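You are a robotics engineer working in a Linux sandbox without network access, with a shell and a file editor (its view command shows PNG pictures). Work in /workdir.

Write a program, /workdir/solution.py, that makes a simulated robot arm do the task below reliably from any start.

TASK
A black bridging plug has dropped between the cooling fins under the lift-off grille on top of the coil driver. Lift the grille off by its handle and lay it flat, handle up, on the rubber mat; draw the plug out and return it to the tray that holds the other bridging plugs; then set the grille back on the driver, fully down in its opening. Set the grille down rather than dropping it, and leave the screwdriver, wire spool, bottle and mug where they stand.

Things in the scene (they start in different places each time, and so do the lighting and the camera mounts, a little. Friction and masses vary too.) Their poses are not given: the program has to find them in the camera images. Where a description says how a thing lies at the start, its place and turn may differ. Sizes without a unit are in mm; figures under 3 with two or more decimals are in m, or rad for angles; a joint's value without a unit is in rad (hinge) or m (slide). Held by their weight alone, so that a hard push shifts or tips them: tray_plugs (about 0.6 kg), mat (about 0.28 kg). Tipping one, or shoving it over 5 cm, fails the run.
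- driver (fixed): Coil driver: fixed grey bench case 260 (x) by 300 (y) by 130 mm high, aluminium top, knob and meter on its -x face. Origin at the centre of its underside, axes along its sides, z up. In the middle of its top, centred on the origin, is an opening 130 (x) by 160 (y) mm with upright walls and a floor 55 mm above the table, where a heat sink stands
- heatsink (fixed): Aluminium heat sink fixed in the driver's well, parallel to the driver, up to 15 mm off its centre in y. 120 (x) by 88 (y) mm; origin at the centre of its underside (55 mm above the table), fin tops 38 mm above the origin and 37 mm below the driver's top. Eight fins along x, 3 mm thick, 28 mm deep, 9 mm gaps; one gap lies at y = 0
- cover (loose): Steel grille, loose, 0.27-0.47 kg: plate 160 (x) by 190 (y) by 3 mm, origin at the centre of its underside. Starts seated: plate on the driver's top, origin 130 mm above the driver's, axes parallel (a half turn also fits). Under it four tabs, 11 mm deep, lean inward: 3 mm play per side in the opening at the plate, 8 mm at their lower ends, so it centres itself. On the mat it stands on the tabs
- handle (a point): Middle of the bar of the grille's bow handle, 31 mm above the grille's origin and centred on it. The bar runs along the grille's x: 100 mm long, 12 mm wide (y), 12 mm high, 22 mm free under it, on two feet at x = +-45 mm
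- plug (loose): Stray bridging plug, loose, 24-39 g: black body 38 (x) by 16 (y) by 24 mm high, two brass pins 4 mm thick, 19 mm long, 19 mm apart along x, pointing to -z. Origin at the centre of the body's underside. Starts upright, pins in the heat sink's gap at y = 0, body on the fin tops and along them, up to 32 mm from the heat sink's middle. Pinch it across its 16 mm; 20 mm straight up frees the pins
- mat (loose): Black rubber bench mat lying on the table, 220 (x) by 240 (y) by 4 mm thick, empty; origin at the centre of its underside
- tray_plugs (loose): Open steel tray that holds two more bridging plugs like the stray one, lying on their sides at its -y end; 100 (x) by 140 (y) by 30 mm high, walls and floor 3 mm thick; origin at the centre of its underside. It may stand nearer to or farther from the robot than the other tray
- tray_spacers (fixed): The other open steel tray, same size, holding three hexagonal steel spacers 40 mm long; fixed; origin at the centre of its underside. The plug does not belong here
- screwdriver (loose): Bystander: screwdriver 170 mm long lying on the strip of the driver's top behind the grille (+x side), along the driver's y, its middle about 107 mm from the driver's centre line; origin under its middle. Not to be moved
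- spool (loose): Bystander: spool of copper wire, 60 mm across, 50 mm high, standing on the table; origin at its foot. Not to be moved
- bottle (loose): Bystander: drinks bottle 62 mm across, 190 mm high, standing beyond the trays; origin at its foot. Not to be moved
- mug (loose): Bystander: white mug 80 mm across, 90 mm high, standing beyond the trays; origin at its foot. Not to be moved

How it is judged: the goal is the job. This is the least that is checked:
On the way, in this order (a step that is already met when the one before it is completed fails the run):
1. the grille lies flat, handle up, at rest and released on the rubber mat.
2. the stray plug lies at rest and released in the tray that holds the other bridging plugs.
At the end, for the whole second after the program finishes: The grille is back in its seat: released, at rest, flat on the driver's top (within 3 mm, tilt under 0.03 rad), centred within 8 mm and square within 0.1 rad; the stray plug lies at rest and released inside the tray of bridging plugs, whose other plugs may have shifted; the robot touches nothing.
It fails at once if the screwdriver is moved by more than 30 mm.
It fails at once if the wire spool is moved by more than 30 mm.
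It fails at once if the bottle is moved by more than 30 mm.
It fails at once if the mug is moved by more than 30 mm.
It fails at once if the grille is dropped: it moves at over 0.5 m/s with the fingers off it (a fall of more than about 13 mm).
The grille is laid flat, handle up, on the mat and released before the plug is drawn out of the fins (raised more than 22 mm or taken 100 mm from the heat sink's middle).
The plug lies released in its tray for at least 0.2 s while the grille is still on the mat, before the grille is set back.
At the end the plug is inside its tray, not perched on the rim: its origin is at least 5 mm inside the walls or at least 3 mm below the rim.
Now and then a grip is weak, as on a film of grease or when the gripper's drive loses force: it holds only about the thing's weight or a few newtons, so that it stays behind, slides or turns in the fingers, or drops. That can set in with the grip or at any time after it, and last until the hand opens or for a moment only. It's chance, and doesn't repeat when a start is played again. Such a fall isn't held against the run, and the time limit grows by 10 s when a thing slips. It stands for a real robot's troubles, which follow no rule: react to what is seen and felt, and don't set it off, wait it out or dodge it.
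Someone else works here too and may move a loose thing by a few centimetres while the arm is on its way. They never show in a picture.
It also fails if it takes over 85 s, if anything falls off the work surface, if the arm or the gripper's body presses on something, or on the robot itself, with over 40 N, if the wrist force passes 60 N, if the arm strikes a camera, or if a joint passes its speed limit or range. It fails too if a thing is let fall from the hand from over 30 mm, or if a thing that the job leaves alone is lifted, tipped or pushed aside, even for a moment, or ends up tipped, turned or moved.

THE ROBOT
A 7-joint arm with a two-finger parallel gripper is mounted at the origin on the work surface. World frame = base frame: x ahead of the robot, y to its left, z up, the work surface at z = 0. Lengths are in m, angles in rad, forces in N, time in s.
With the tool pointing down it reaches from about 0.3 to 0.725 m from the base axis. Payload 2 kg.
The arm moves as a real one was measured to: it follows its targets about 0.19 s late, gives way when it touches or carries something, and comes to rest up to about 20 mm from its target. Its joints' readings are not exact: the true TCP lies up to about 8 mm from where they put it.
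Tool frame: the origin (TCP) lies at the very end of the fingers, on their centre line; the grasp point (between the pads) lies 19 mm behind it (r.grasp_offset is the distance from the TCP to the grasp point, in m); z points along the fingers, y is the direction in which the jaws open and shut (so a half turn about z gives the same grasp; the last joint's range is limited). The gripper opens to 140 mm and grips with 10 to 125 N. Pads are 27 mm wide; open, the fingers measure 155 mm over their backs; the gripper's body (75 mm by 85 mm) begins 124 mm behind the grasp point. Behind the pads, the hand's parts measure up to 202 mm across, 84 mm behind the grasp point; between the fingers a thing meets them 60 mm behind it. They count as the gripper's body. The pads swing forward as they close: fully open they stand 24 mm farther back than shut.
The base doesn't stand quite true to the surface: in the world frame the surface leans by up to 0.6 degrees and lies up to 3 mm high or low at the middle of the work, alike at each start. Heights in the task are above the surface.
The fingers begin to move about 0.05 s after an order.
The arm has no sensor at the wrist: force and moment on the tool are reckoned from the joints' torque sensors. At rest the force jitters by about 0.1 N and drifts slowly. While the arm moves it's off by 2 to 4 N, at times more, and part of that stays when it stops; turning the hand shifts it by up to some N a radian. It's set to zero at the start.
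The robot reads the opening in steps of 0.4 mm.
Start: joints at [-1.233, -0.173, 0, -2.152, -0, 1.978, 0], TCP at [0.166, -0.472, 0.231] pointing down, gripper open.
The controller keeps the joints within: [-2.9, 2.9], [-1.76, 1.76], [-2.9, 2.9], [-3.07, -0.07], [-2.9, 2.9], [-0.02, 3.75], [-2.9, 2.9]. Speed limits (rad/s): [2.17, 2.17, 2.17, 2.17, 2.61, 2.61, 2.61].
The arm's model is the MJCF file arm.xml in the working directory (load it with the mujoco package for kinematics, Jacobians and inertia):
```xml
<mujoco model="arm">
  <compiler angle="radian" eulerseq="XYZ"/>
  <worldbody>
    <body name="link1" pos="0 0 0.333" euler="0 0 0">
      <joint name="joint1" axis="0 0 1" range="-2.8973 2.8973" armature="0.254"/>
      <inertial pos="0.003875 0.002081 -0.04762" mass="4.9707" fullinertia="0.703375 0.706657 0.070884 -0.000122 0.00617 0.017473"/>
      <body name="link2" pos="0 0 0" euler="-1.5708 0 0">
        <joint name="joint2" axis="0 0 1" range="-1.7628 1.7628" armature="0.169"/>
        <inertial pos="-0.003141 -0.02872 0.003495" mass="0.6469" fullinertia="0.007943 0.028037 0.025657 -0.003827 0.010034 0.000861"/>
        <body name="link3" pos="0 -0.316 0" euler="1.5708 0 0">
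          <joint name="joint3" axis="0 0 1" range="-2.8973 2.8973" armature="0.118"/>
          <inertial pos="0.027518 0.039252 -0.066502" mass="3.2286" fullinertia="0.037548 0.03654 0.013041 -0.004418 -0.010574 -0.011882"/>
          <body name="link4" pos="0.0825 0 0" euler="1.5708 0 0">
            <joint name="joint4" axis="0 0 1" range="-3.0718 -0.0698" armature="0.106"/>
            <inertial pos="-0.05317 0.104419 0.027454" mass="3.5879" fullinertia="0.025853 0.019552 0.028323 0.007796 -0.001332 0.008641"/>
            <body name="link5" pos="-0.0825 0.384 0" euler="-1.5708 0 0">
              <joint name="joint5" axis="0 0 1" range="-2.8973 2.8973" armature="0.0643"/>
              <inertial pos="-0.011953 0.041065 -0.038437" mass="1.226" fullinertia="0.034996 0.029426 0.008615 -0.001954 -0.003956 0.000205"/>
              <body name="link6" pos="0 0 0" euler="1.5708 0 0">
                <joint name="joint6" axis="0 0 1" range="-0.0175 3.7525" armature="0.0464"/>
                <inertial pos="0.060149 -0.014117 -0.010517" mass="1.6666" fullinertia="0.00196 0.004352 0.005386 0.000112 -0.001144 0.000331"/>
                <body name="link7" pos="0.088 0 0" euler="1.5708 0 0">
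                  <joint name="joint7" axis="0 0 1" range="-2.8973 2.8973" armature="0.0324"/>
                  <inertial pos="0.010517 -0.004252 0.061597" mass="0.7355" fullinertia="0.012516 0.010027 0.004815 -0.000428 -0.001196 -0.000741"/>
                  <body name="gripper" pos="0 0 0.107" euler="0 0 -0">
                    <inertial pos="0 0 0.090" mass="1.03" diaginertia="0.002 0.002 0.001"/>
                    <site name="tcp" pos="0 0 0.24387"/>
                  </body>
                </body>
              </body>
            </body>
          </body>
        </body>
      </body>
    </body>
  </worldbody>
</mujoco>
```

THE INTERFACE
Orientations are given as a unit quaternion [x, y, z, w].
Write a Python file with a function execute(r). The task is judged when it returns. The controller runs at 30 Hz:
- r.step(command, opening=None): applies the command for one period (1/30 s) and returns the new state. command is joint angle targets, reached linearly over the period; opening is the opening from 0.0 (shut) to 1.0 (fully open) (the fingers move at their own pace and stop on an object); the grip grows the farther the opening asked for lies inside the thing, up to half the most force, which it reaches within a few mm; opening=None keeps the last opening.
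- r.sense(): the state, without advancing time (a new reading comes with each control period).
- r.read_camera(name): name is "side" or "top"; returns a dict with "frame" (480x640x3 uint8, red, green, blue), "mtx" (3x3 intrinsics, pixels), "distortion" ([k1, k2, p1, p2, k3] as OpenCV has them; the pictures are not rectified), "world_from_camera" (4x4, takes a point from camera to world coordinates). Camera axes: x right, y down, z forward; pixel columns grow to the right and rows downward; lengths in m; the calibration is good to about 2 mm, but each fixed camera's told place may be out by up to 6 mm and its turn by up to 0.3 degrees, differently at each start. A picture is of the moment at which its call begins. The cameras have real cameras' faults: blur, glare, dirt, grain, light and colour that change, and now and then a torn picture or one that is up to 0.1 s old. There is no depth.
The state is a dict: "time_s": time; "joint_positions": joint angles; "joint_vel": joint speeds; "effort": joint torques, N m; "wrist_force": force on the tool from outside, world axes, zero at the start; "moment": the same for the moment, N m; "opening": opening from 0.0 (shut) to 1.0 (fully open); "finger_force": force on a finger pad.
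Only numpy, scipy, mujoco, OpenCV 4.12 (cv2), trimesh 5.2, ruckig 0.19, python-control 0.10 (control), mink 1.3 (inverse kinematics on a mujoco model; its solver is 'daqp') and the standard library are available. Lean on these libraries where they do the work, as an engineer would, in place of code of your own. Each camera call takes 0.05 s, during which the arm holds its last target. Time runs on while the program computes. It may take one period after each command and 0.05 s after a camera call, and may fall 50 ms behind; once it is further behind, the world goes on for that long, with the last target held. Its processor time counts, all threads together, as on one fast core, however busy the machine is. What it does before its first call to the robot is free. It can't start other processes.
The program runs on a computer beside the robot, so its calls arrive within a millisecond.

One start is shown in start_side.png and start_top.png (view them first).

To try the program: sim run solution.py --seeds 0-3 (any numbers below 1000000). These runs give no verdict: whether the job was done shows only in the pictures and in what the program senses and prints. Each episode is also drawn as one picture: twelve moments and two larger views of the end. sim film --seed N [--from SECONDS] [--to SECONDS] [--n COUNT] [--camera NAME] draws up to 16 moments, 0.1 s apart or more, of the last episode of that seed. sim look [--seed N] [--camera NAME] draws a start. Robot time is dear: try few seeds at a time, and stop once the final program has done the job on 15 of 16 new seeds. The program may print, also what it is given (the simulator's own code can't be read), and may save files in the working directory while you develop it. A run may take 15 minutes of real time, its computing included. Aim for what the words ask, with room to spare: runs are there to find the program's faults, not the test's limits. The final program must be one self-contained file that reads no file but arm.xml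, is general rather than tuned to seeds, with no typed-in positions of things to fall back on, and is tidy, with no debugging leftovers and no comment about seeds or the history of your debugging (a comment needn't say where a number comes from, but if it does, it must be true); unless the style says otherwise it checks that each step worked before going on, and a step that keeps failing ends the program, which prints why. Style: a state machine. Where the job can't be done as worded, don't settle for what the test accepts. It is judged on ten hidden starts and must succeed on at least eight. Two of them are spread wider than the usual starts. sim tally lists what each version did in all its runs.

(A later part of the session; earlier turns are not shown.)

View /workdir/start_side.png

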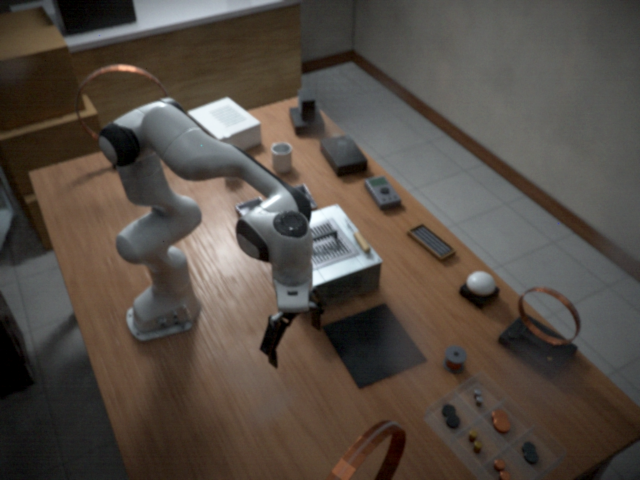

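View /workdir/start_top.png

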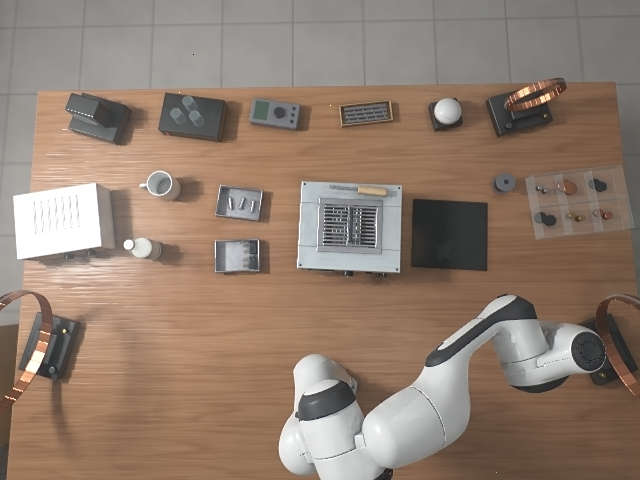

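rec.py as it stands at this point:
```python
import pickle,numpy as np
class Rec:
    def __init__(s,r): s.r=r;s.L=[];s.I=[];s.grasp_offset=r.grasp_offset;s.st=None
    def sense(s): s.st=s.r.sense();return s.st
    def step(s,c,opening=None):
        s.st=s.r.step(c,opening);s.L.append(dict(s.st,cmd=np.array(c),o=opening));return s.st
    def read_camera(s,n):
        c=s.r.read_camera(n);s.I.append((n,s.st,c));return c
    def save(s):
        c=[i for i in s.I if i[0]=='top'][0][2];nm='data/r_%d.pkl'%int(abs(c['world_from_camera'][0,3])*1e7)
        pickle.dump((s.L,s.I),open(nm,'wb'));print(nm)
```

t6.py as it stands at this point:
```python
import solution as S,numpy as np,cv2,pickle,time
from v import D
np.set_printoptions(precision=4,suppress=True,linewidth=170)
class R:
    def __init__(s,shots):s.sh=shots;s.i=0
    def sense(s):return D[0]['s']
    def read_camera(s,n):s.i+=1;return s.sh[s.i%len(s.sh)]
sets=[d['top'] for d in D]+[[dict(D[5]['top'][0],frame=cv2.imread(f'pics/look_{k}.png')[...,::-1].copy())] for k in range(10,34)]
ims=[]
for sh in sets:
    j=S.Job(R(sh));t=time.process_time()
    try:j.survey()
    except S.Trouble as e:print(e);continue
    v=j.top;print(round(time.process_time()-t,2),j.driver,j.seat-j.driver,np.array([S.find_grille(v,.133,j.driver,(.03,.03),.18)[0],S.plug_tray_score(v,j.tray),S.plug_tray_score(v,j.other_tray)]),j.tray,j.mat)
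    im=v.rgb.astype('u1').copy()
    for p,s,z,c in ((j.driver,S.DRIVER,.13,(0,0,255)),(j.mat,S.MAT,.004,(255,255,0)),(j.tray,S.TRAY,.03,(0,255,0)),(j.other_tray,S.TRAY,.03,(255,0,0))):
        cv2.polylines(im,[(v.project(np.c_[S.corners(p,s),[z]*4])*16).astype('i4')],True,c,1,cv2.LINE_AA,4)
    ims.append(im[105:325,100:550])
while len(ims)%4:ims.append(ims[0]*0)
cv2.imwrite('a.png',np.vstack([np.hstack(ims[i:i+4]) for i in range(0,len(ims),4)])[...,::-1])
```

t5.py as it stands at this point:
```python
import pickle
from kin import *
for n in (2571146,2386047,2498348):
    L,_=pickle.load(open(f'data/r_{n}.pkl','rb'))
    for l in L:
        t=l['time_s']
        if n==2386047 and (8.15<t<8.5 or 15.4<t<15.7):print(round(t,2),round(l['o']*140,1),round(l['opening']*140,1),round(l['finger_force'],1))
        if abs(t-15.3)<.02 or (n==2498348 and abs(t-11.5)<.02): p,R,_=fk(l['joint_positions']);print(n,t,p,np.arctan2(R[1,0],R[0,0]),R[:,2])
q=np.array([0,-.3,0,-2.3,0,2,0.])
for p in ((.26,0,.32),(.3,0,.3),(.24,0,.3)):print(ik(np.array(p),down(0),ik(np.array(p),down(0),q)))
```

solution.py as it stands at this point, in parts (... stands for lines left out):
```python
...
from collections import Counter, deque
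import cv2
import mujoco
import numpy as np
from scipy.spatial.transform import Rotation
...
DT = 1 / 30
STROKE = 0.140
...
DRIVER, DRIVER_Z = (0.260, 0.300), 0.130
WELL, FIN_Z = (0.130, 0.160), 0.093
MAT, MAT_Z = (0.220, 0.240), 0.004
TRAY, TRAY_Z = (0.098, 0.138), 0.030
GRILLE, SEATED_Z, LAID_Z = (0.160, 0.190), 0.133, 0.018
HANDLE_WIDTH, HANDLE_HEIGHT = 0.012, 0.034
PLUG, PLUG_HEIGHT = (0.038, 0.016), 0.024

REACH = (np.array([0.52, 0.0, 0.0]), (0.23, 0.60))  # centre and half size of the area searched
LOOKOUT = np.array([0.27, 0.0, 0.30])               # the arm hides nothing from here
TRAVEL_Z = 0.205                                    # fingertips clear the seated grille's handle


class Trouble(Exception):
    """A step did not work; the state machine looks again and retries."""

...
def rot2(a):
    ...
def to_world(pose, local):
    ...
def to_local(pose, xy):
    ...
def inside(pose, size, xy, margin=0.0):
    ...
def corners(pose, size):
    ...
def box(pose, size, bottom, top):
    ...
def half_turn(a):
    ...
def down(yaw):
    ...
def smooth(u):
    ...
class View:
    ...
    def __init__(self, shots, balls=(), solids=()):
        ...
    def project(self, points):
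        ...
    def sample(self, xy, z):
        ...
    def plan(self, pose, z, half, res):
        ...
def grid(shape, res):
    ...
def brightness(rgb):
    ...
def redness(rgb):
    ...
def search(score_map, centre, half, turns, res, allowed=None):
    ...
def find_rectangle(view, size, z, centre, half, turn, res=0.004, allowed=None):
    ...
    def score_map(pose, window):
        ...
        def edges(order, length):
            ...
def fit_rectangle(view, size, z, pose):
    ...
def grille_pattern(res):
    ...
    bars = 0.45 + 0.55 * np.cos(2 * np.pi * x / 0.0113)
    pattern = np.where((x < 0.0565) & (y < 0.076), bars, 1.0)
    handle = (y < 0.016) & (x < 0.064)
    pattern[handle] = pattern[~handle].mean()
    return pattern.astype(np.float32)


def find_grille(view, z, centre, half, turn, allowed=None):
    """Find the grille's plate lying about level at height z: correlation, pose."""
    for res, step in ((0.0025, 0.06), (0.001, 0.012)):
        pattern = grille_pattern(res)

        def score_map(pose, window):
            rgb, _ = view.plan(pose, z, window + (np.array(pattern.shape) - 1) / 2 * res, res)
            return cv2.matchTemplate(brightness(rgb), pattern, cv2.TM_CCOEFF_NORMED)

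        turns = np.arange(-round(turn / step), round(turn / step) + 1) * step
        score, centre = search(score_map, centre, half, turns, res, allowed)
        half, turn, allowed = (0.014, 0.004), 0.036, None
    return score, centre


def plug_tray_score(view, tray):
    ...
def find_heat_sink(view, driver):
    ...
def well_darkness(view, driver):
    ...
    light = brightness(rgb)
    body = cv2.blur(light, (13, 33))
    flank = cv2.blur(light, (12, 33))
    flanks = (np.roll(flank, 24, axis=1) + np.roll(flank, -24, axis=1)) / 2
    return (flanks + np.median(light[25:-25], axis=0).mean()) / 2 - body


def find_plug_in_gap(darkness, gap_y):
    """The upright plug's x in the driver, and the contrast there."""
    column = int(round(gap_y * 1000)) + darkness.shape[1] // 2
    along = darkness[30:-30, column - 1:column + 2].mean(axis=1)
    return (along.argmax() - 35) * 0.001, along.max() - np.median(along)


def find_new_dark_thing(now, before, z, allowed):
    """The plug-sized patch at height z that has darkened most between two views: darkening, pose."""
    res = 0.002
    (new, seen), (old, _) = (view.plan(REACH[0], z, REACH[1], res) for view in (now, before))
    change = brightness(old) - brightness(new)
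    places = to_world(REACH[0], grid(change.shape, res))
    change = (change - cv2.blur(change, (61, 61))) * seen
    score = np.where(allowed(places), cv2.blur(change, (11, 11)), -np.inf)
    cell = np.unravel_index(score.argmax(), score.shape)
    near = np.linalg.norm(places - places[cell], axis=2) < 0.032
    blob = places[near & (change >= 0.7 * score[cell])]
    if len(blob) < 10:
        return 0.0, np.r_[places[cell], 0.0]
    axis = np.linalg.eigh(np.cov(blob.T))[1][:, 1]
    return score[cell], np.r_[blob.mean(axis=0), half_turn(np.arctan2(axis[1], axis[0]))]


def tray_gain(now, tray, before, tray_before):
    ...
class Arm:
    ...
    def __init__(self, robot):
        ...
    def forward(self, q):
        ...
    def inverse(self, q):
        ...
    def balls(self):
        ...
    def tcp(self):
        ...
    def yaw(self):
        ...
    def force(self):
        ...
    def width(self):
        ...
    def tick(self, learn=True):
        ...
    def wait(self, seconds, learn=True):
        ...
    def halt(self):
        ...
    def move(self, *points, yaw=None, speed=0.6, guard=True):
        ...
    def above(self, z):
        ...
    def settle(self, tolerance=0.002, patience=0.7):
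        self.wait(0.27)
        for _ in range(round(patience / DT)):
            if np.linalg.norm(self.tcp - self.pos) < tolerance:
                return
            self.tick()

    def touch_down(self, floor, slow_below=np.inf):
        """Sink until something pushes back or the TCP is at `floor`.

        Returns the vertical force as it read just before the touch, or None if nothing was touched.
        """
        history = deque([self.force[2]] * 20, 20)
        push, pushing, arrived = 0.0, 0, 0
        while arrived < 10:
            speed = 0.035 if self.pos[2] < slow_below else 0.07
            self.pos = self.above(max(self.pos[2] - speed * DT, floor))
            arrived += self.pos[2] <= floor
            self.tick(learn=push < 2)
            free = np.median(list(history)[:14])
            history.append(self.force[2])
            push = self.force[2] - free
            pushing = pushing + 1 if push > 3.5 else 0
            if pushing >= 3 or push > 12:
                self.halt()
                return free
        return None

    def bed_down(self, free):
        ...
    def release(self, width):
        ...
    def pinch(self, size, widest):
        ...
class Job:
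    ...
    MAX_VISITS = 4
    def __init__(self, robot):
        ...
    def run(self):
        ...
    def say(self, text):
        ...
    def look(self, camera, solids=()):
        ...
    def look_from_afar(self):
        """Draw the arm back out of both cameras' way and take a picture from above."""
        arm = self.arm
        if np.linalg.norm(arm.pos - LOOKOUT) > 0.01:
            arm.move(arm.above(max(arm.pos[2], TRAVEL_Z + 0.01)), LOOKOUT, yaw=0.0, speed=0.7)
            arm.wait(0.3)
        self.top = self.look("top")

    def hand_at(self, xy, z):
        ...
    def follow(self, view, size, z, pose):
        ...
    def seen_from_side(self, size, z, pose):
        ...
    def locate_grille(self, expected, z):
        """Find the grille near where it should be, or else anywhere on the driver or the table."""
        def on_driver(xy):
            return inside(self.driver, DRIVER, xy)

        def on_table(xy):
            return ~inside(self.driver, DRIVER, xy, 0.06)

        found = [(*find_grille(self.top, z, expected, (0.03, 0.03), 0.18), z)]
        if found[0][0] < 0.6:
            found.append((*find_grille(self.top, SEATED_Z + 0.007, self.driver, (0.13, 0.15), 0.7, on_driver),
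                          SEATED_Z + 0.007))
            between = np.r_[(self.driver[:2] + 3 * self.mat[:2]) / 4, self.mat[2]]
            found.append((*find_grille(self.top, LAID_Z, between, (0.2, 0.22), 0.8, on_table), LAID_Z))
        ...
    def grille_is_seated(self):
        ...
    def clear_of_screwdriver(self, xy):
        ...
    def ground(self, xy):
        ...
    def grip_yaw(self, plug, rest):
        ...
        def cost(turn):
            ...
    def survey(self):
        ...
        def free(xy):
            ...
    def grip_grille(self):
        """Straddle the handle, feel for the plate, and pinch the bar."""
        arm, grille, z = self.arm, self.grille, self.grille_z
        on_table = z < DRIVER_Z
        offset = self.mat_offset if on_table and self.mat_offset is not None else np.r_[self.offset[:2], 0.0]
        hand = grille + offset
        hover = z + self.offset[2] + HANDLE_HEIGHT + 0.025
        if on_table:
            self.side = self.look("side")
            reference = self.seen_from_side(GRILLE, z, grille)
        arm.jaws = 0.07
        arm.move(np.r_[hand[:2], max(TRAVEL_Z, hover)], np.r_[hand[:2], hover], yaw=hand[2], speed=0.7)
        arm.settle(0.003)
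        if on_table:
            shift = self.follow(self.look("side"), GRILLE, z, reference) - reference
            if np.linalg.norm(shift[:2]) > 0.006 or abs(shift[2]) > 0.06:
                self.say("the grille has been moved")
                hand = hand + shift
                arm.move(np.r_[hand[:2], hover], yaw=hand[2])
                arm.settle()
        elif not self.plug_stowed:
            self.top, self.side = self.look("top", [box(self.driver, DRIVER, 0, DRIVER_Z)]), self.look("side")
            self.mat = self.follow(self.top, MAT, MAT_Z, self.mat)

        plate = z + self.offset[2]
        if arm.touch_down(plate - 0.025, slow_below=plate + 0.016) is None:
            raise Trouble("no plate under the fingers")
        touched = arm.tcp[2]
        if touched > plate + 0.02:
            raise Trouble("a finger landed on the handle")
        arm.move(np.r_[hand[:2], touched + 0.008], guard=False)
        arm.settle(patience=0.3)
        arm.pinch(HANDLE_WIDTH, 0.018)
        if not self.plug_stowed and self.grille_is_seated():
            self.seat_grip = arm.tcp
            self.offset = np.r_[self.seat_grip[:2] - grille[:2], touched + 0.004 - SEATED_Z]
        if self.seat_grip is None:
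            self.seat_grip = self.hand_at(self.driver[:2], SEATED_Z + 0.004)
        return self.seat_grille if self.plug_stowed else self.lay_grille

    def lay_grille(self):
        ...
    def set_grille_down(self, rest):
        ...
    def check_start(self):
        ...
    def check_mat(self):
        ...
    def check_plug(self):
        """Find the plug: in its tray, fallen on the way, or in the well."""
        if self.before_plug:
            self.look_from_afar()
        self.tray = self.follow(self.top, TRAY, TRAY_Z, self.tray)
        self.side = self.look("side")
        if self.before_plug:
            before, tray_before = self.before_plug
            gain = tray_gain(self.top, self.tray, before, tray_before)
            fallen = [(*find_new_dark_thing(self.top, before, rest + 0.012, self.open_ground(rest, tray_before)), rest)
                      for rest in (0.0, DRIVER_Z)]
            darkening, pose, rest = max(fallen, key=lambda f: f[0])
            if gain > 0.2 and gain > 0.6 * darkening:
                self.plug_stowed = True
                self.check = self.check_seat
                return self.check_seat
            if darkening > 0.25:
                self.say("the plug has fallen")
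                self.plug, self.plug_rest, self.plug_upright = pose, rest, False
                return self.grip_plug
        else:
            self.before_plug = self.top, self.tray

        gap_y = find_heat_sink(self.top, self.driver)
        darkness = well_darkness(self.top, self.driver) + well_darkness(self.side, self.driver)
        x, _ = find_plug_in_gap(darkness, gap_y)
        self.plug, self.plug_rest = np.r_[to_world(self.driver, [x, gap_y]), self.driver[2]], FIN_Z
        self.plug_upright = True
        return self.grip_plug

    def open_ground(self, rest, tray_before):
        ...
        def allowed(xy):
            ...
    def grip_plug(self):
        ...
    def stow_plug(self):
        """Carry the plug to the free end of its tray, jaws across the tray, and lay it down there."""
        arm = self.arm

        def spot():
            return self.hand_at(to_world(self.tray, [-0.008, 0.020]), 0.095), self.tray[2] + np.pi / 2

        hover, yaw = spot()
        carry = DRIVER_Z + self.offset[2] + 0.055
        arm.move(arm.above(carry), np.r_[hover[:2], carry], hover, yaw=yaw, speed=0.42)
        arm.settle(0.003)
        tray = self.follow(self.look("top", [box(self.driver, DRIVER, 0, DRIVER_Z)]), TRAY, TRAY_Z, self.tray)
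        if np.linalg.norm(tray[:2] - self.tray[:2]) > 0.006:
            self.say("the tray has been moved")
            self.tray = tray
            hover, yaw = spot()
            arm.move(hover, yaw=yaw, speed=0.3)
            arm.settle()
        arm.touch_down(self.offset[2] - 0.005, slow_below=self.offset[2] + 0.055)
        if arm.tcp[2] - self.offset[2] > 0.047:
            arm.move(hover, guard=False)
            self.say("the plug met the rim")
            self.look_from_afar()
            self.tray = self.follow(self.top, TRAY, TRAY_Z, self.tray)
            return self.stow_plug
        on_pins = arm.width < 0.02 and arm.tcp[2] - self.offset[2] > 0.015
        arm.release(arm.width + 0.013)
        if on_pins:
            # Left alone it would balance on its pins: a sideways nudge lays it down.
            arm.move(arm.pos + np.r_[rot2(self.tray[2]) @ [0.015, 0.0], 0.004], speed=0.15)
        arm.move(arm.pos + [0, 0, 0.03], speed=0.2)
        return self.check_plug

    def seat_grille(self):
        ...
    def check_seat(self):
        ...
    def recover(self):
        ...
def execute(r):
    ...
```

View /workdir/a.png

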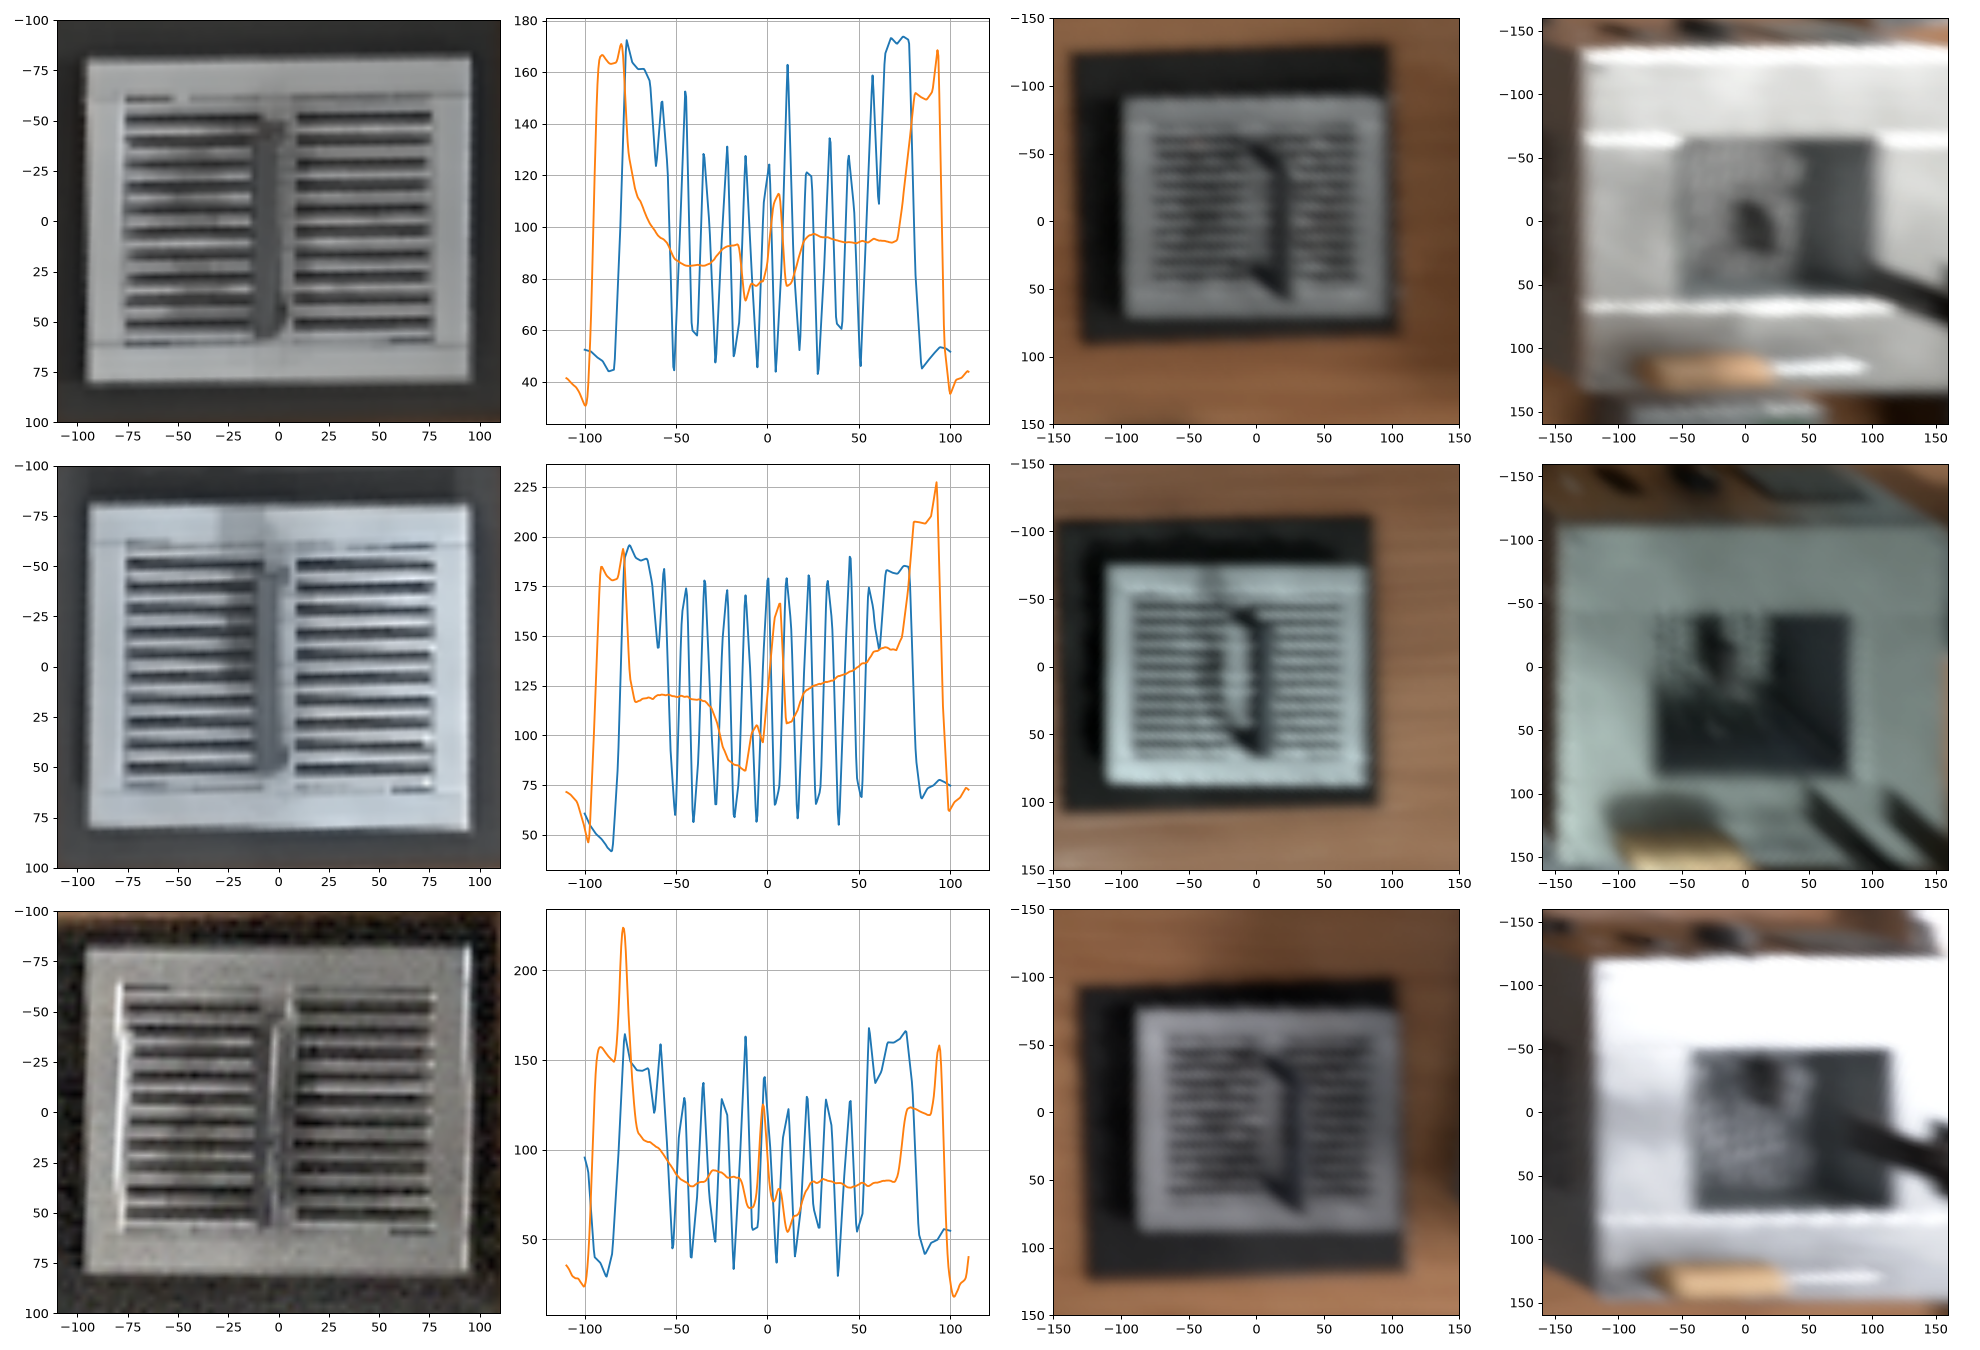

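```bash
cd /workdir; ls pics; sim look --seed 26 --camera top; sed -i "s/for k in range(10,34)\]/for k in range(10,34) if __import__('os').path.exists(f'pics\/look_{k}.png')]/" t6.py; python t6.py
```

View /workdir/a.png

```text
film_10_0.png
film_10_1.png
film_10_2.png
film_7_3.png
look_1.png
look_10.png
look_11.png
look_12.png
look_13.png
look_14.png
look_15.png
look_16.png
look_17.png
look_18.png
look_19.png
look_2.png
look_20.png
look_21.png
look_22.png
look_23.png
look_24.png
look_25.png
look_3.png
look_4.png
look_5.png
look_6.png
look_7.png
look_8.png
look_9.png
picture: /workdir/pics/look_26.png
0.77 [ 0.6204  0.138  -0.1954] [-0.001   0.0002  0.    ] [ 0.6588  0.9648 -0.2961] [ 0.5001  0.4303 -0.0335] [ 0.6265 -0.3257  0.0102]
0.76 [0.6023 0.1635 0.181 ] [ 0.0002 -0.001   0.    ] [ 0.7924  0.953  -0.2019] [0.557  0.4142 0.0138] [ 0.3963 -0.3067 -0.0264]
0.77 [ 0.5613  0.0649 -0.1686] [0. 0. 0.] [ 0.769   1.1238 -0.22  ] [0.4677 0.3642 0.0211] [ 0.6065 -0.2449  0.0521]
0.76 [0.6209 0.0117 0.035 ] [0.001 0.001 0.   ] [ 0.7595  0.8781 -0.3166] [0.4554 0.3083 0.0901] [ 0.4761 -0.3088  0.0438]
0.77 [ 0.6031 -0.0481 -0.1706] [ 0.0008 -0.0012  0.    ] [ 0.7845  0.843  -0.3029] [0.5899 0.4112 0.0565] [ 0.5523 -0.4162  0.1265]
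0.77 [ 0.6041  0.0577 -0.0862] [0. 0. 0.] [ 0.7669  0.3925 -0.2049] [ 0.5683  0.4261 -0.0256] [ 0.4638 -0.2967 -0.0054]
0.76 [ 0.6442  0.0935 -0.2022] [0. 0. 0.] [ 0.7693  0.6218 -0.1632] [ 0.5546  0.37   -0.042 ] [ 0.552  -0.3166  0.0094]
0.76 [ 0.596   0.1878 -0.1876] [0.0002 0.001  0.    ] [ 0.7045  0.7336 -0.3274] [ 0.4604  0.4846 -0.0784] [ 0.5632 -0.2095 -0.0308]
0.76 [ 0.5755  0.1026 -0.0054] [0.    0.001 0.   ] [ 0.7708  0.4837 -0.3133] [0.543  0.4187 0.0338] [ 0.4396 -0.3409 -0.1662]
0.76 [ 0.6064  0.1309 -0.1606] [0.0002 0.0015 0.    ] [ 0.808   0.991  -0.0864] [0.3707 0.3007 0.0193] [ 0.576  -0.3778 -0.0949]
0.76 [ 0.5627 -0.0012  0.0522] [ 0.0001 -0.001   0.012 ] [ 0.8035  1.3823 -0.2081] [ 0.5262  0.3042 -0.0428] [ 0.5915 -0.3622 -0.1239]
0.75 [ 0.5561  0.1091 -0.1895] [-0.0012 -0.0008  0.    ] [ 0.7796  1.0246 -0.0303] [0.603  0.4125 0.0039] [ 0.3788 -0.2641  0.0166]
0.73 [ 0.5121 -0.0326 -0.0361] [0. 0. 0.] [ 0.7431  1.2212 -0.0206] [ 0.3215  0.2719 -0.0213] [ 0.4795 -0.3953 -0.0906]
0.73 [ 0.6396  0.0646 -0.0393] [0.0011 0.0015 0.    ] [ 0.7397  1.0503 -0.1022] [ 0.6178  0.3482 -0.0482] [ 0.3917 -0.2083  0.0987]
0.71 [0.628  0.0613 0.0498] [-0.0001  0.0015  0.    ] [ 0.773   0.8211 -0.3495] [ 0.3431  0.3071 -0.0223] [ 0.56   -0.4019  0.0684]
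0.73 [ 0.6317  0.0753 -0.1017] [-0.001   0.0001  0.    ] [ 0.7972  0.9969 -0.1496] [ 0.6374  0.3427 -0.0072] [ 0.5932 -0.3378 -0.1065]
0.72 [ 0.4683 -0.0058 -0.2123] [0.0012 0.0008 0.    ] [ 0.7768  0.8255 -0.3897] [ 0.6262  0.2544 -0.0065] [ 0.5112 -0.3628 -0.0162]
0.74 [ 0.4305 -0.0233 -0.0866] [0.0001 0.0015 0.    ] [0.7804 1.1158 0.1232] [0.4922 0.2577 0.0216] [ 0.4762 -0.3887 -0.014 ]
0.73 [0.5532 0.0123 0.0528] [0.001  0.0001 0.    ] [ 0.8115  1.1011 -0.1843] [0.394 0.483 0.041] [ 0.5715 -0.3295  0.0889]
0.75 [ 0.5402  0.0569 -0.0472] [0.0011 0.0015 0.    ] [ 0.7593  1.0453 -0.0871] [ 0.5326  0.3335 -0.0682] [ 0.5453 -0.323  -0.0921]
0.73 [ 0.6472  0.1328 -0.061 ] [0.0001 0.001  0.    ] [ 0.7479  0.8606 -0.1788] [0.3211 0.2774 0.0589] [ 0.4236 -0.4281 -0.1034]
0.73 [ 0.6163  0.082  -0.1403] [ 0.0009 -0.0011  0.012 ] [ 0.7668  1.1203 -0.3983] [ 0.3559  0.2752 -0.101 ] [ 0.455  -0.4365 -0.1866]
0.73 [0.628  0.0613 0.0498] [-0.0001  0.0015  0.    ] [ 0.773   0.8211 -0.3495] [ 0.3431  0.3071 -0.0223] [ 0.56   -0.4019  0.0684]
```

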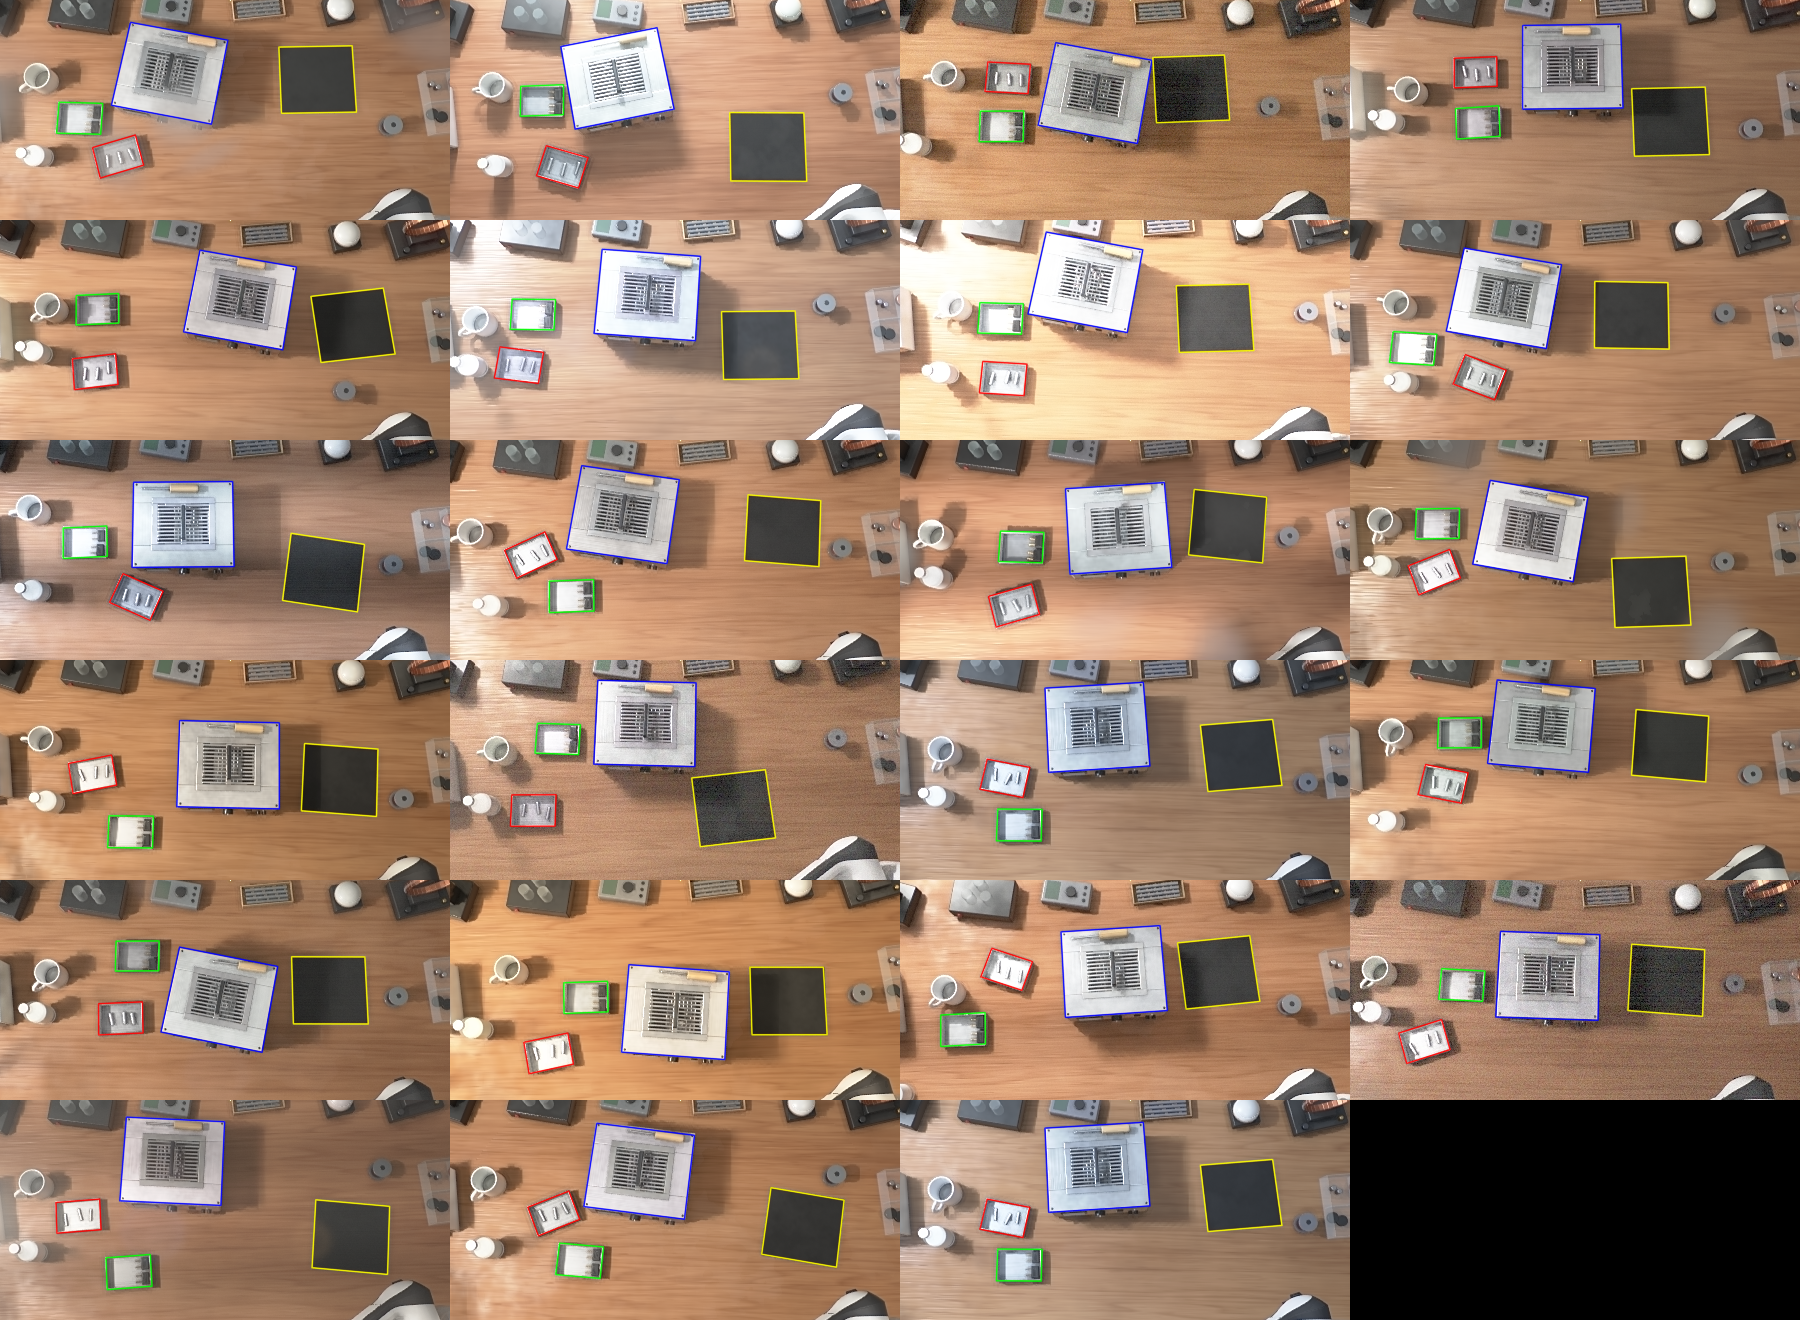

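```bash
cd /workdir; python - <<'E'
s=open('solution.py').read()
def rp(a,b):
    global s
    assert a in s,a
    s=s.replace(a,b)
rp("np.array([0.52, 0.0, 0.0]), (0.23, 0.60))","np.array([0.49, 0.0, 0.0]), (0.26, 0.60))")
rp("[0.27, 0.0, 0.30]","[0.22, 0.0, 0.30]")
rp("TRAVEL_Z + 0.01))","TRAVEL_Z + 0.03))")
rp("Carry the plug to the free end of its tray, jaws across the tray, and lay it down there.","Carry the plug to its tray and lay it down; with the jaws lengthwise the hand stays over the tray.")
rp("""            return self.hand_at(to_world(self.tray, [-0.008, 0.020]), 0.095), self.tray[2] + np.pi / 2""",
"""            along = -0.002 if arm.width < 0.02 else 0.012
            return self.hand_at(to_world(self.tray, [0.0, along]), 0.095), self.tray[2]""")
rp("@ [0.015, 0.0]","@ [0.0, 0.015]")
open('solution.py','w').write(s)
E
cat > t7.py <<'E'
import solution as S,numpy as np,pickle,matplotlib.pyplot as plt
f,a=plt.subplots(3,3,figsize=(15,12))
for r,(n,d) in enumerate(((2571146,(.6204,.138,-.196)),(2386047,(.602,.1635,.18)),(2498348,(.561,.065,-.17)))):
    _,I=pickle.load(open(f'data/r_{n}.pkl','rb'));d=np.array(d)
    T=[i[2] for i in I if i[0]=='top'];Sd=[i[2] for i in I if i[0]=='side']
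    t=S.View(T[15:18]);s=S.View([Sd[6]]*3);g=S.find_heat_sink(t,d);A=S.well_darkness(t,d);B=S.well_darkness(s,d)
    print(g,S.find_plug_in_gap(A,g),S.find_plug_in_gap(B,g),S.find_plug_in_gap(A+B,g))
    for k,m in enumerate((A,B,A+B)):plt.colorbar(a[r,k].imshow(m,extent=(-60,60,65,-65)))
plt.tight_layout();plt.savefig('a.png',dpi=80)
E
python t7.py
cat > dev.py <<'E'
import sys;sys.path.insert(0,'/workdir')
import numpy as np
import solution as S
from rec import Rec
np.set_printoptions(precision=4,suppress=True,linewidth=170)
def wrap(o,n,f):
    g=getattr(o,n)
    def w(*a,**k):
        r=g(*a,**k);print('      .',n,f(a,r));return r
    setattr(o,n,w)
wrap(S,'find_plug_in_gap',lambda a,r:np.array([a[1],*r]));wrap(S,'tray_gain',lambda a,r:round(float(r),2));wrap(S,'find_new_dark_thing',lambda a,r:np.r_[r[0],r[1]])
wrap(S,'find_grille',lambda a,r:np.r_[r[0],r[1]]);wrap(S.Job,'follow',lambda a,r:(a[2],r-a[4]))
wrap(S.Arm,'touch_down',lambda a,r:(r is not None,a[0].tcp));wrap(S.Arm,'bed_down',lambda a,r:(a[0].tcp,round(a[0].state['finger_force'])));wrap(S.Arm,'pinch',lambda a,r:(a[0].tcp,a[0].width))
def execute(r):
    r=Rec(r)
    try:
        j=S.Job(r);j.run();print(j.driver,j.offset,j.mat_offset)
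    finally:r.save()
E
sim run dev.py --seeds 1,3,5
```

View /workdir/a.png

```text
0.011 (np.float64(0.016), np.float32(0.19565597)) (np.float64(0.018000000000000002), np.float32(0.23151317)) (np.float64(0.017), np.float32(0.42348975))
-0.002 (np.float64(-0.013000000000000001), np.float32(0.04673052)) (np.float64(-0.014), np.float32(0.18750826)) (np.float64(-0.014), np.float32(0.22099924))
0.006 (np.float64(-0.029), np.float32(0.26007622)) (np.float64(-0.029), np.float32(0.37333092)) (np.float64(-0.029), np.float32(0.6334071))
seed 1: ran (43.18 s, 0.87 s of it while the program computed)
  peaks (forces smoothed over 0.04 s; joint_speed as a share of its limit): {'wrist_N': 11.92, 'joint_speed': 0.76}
  printed:
      0.0 s  survey
          . find_grille [0.7921 0.6025 0.1624 0.1808]
      0.0 s  grip_grille
          . follow ((0.22, 0.24), array([-0.0001,  0.0002, -0.0001]))
          . touch_down (True, array([0.6031, 0.1632, 0.1353]))
          . pinch (array([0.6048, 0.1525, 0.1436]), 0.009431999999999998)
      8.0 s  lay_grille
          . follow ((0.22, 0.24), array([0.001 , 0.0016, 0.0017]))
          . touch_down (True, array([ 0.3994, -0.3178,  0.0262]))
          . bed_down (array([ 0.3993, -0.3177,  0.0261]), 21)
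     13.5 s  check_mat
          . find_grille [ 0.8658  0.3988 -0.3041 -0.0502]
          . follow ((0.22, 0.24), array([ 0.0001, -0.0001,  0.0003]))
     15.4 s  check_plug
          . follow ((0.098, 0.138), array([ 0.0003, -0.0005,  0.0023]))
          . find_plug_in_gap [-0.002  -0.014   0.2301]
     15.4 s  grip_plug
          . touch_down (False, array([0.591 , 0.1478, 0.1018]))
          . pinch (array([0.5913, 0.1477, 0.1021]), 0.012969)
     20.1 s  stow_plug
          . follow ((0.098, 0.138), array([-0.0092, -0.0181,  0.1965]))
     22.4 s  the tray has been moved
          . touch_down (True, array([0.5514, 0.3832, 0.0313]))
     26.4 s  check_plug
          . follow ((0.098, 0.138), array([ 0.0094,  0.0175, -0.1997]))
          . tray_gain 0.68
          . find_new_dark_thing [ 0.0483  0.3218 -0.0446 -0.8947]
          . find_new_dark_thing [ 0.019   0.5309  0.1178 -1.1666]
     28.6 s  check_seat
          . find_grille [ 0.8656  0.3988 -0.3041 -0.0502]
     28.6 s  grip_grille
          . follow ((0.16, 0.19), array([-0.001 , -0.0017,  0.0036]))
          . touch_down (True, array([ 0.3982, -0.3169,  0.0179]))
          . pinch (array([ 0.4013, -0.3184,  0.0252]), 0.009825)
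     34.8 s  seat_grille
          . touch_down (True, array([0.6057, 0.1526, 0.1424]))
          . bed_down (array([0.6067, 0.1529, 0.1421]), 18)
     39.9 s  check_seat
          . find_grille [0.7934 0.6019 0.1654 0.1808]
     41.7 s  Done: the plug is in its tray and the grille is seated.
    [0.6023 0.1634 0.1808] [ 0.0025 -0.011   0.0063] [ 0.0005 -0.0136  0.024 ]
    data/r_2386047.pkl
seed 3: ran (41.71 s, 0.86 s of it while the program computed)
  peaks (forces smoothed over 0.04 s; joint_speed as a share of its limit): {'wrist_N': 13.49, 'joint_speed': 0.76}; upsets: ['mat was moved 25 mm at 1.8 s']
  printed:
      0.0 s  survey
          . find_grille [0.757  0.6209 0.0129 0.0352]
      0.0 s  grip_grille
          . follow ((0.22, 0.24), array([-0.0128,  0.0216, -0.0011]))
          . touch_down (True, array([0.6217, 0.0114, 0.1351]))
          . pinch (array([0.6221, 0.0118, 0.1423]), 0.009825)
      7.1 s  lay_grille
          . follow ((0.22, 0.24), array([0.0006, 0.0016, 0.0071]))
          . touch_down (True, array([ 0.4644, -0.2876,  0.0254]))
          . bed_down (array([ 0.4644, -0.2876,  0.0252]), 18)
     12.1 s  check_mat
          . find_grille [ 0.8318  0.4657 -0.2873  0.0196]
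          . follow ((0.22, 0.24), array([-0.    ,  0.0002,  0.001 ]))
     14.1 s  check_plug
          . follow ((0.098, 0.138), array([-0.001 ,  0.0009, -0.0079]))
          . find_plug_in_gap [-0.002  -0.023   0.4573]
     14.1 s  grip_plug
          . touch_down (False, array([0.5985, 0.0089, 0.1012]))
          . pinch (array([0.5989, 0.0089, 0.1015]), 0.012969)
     19.1 s  stow_plug
          . follow ((0.098, 0.138), array([ 0.0041,  0.0012, -0.059 ]))
          . touch_down (True, array([0.4568, 0.3072, 0.029 ]))
     25.0 s  check_plug
          . follow ((0.098, 0.138), array([ 0.0005,  0.0002, -0.004 ]))
          . tray_gain 0.73
          . find_new_dark_thing [ 0.1147  0.312  -0.0561 -0.8832]
          . find_new_dark_thing [ 0.0342  0.5456 -0.0188 -1.419 ]
     27.0 s  check_seat
          . find_grille [ 0.8312  0.4657 -0.2873  0.0196]
     27.0 s  grip_grille
          . follow ((0.16, 0.19), array([-0.0008, -0.0012, -0.0024]))
          . touch_down (True, array([ 0.4646, -0.2875,  0.0183]))
          . pinch (array([ 0.4657, -0.288 ,  0.0254]), 0.009825)
     33.2 s  seat_grille
          . touch_down (True, array([0.6241, 0.0121, 0.1421]))
          . bed_down (array([0.6246, 0.0122, 0.1419]), 18)
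     38.4 s  check_seat
          . find_grille [0.7232 0.6233 0.0139 0.0352]
     40.3 s  Done: the plug is in its tray and the grille is seated.
    [0.6209 0.0119 0.0352] [ 0.0011 -0.0001  0.0061] [-0.0012 -0.0003  0.024 ]
    data/r_2639228.pkl
seed 5: ran (43.79 s, 0.81 s of it while the program computed)
  peaks (forces smoothed over 0.04 s; joint_speed as a share of its limit): {'wrist_N': 11.05, 'joint_speed': 0.76}
  printed:
      0.0 s  survey
          . find_grille [ 0.7673  0.6041  0.0578 -0.0861]
      0.0 s  grip_grille
          . follow ((0.22, 0.24), array([ 0.0001,  0.    , -0.0007]))
          . touch_down (True, array([0.6045, 0.0574, 0.1349]))
          . pinch (array([0.6043, 0.0552, 0.143 ]), 0.009825)
      7.6 s  lay_grille
          . follow ((0.22, 0.24), array([-0.0001,  0.0008, -0.0038]))
          . touch_down (True, array([ 0.4622, -0.2993,  0.0792]))
          . bed_down (array([ 0.4606, -0.2979,  0.026 ]), 18)
     13.6 s  check_mat
          . find_grille [ 0.8636  0.4614 -0.2927 -0.0303]
          . follow ((0.22, 0.24), array([-0.0001, -0.0001,  0.0008]))
     15.6 s  check_plug
          . follow ((0.098, 0.138), array([-0.0002,  0.0002,  0.0004]))
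          . find_plug_in_gap [-0.004  -0.035   0.5583]
     15.6 s  grip_plug
          . touch_down (False, array([0.569 , 0.0544, 0.1011]))
          . pinch (array([0.5693, 0.0545, 0.1014]), 0.012969)
     19.9 s  stow_plug
          . follow ((0.098, 0.138), array([ 0.0011, -0.0006,  0.022 ]))
          . touch_down (True, array([0.5691, 0.4213, 0.0309]))
     26.2 s  check_plug
          . follow ((0.098, 0.138), array([0.0001, 0.    , 0.0015]))
          . tray_gain 0.48
          . find_new_dark_thing [ 0.0259  0.45   -0.024  -1.1666]
          . find_new_dark_thing [0.0259 0.5297 0.0767 1.2051]
     28.5 s  check_seat
          . find_grille [ 0.8637  0.4614 -0.2927 -0.0303]
     28.5 s  grip_grille
          . follow ((0.16, 0.19), array([-0.0031, -0.0044,  0.0157]))
          . touch_down (True, array([ 0.461 , -0.2981,  0.0184]))
          . pinch (array([ 0.4621, -0.2982,  0.0257]), 0.009825)
     35.2 s  seat_grille
          . touch_down (True, array([0.606 , 0.0559, 0.1422]))
          . bed_down (array([0.6067, 0.056 , 0.1418]), 18)
     40.5 s  check_seat
          . find_grille [ 0.7788  0.6053  0.0592 -0.0861]
     42.3 s  Done: the plug is in its tray and the grille is seated.
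    [ 0.6041  0.0578 -0.0861] [ 0.0002 -0.0025  0.0059] [-0.0008 -0.0052  0.024 ]
    data/r_2504285.pkl
seed 1 drawn, picture: /workdir/pics/film_13_1.png
seed 3 drawn, picture: /workdir/pics/film_13_3.png
seed 5 drawn, picture: /workdir/pics/film_13_5.png
3 run
```

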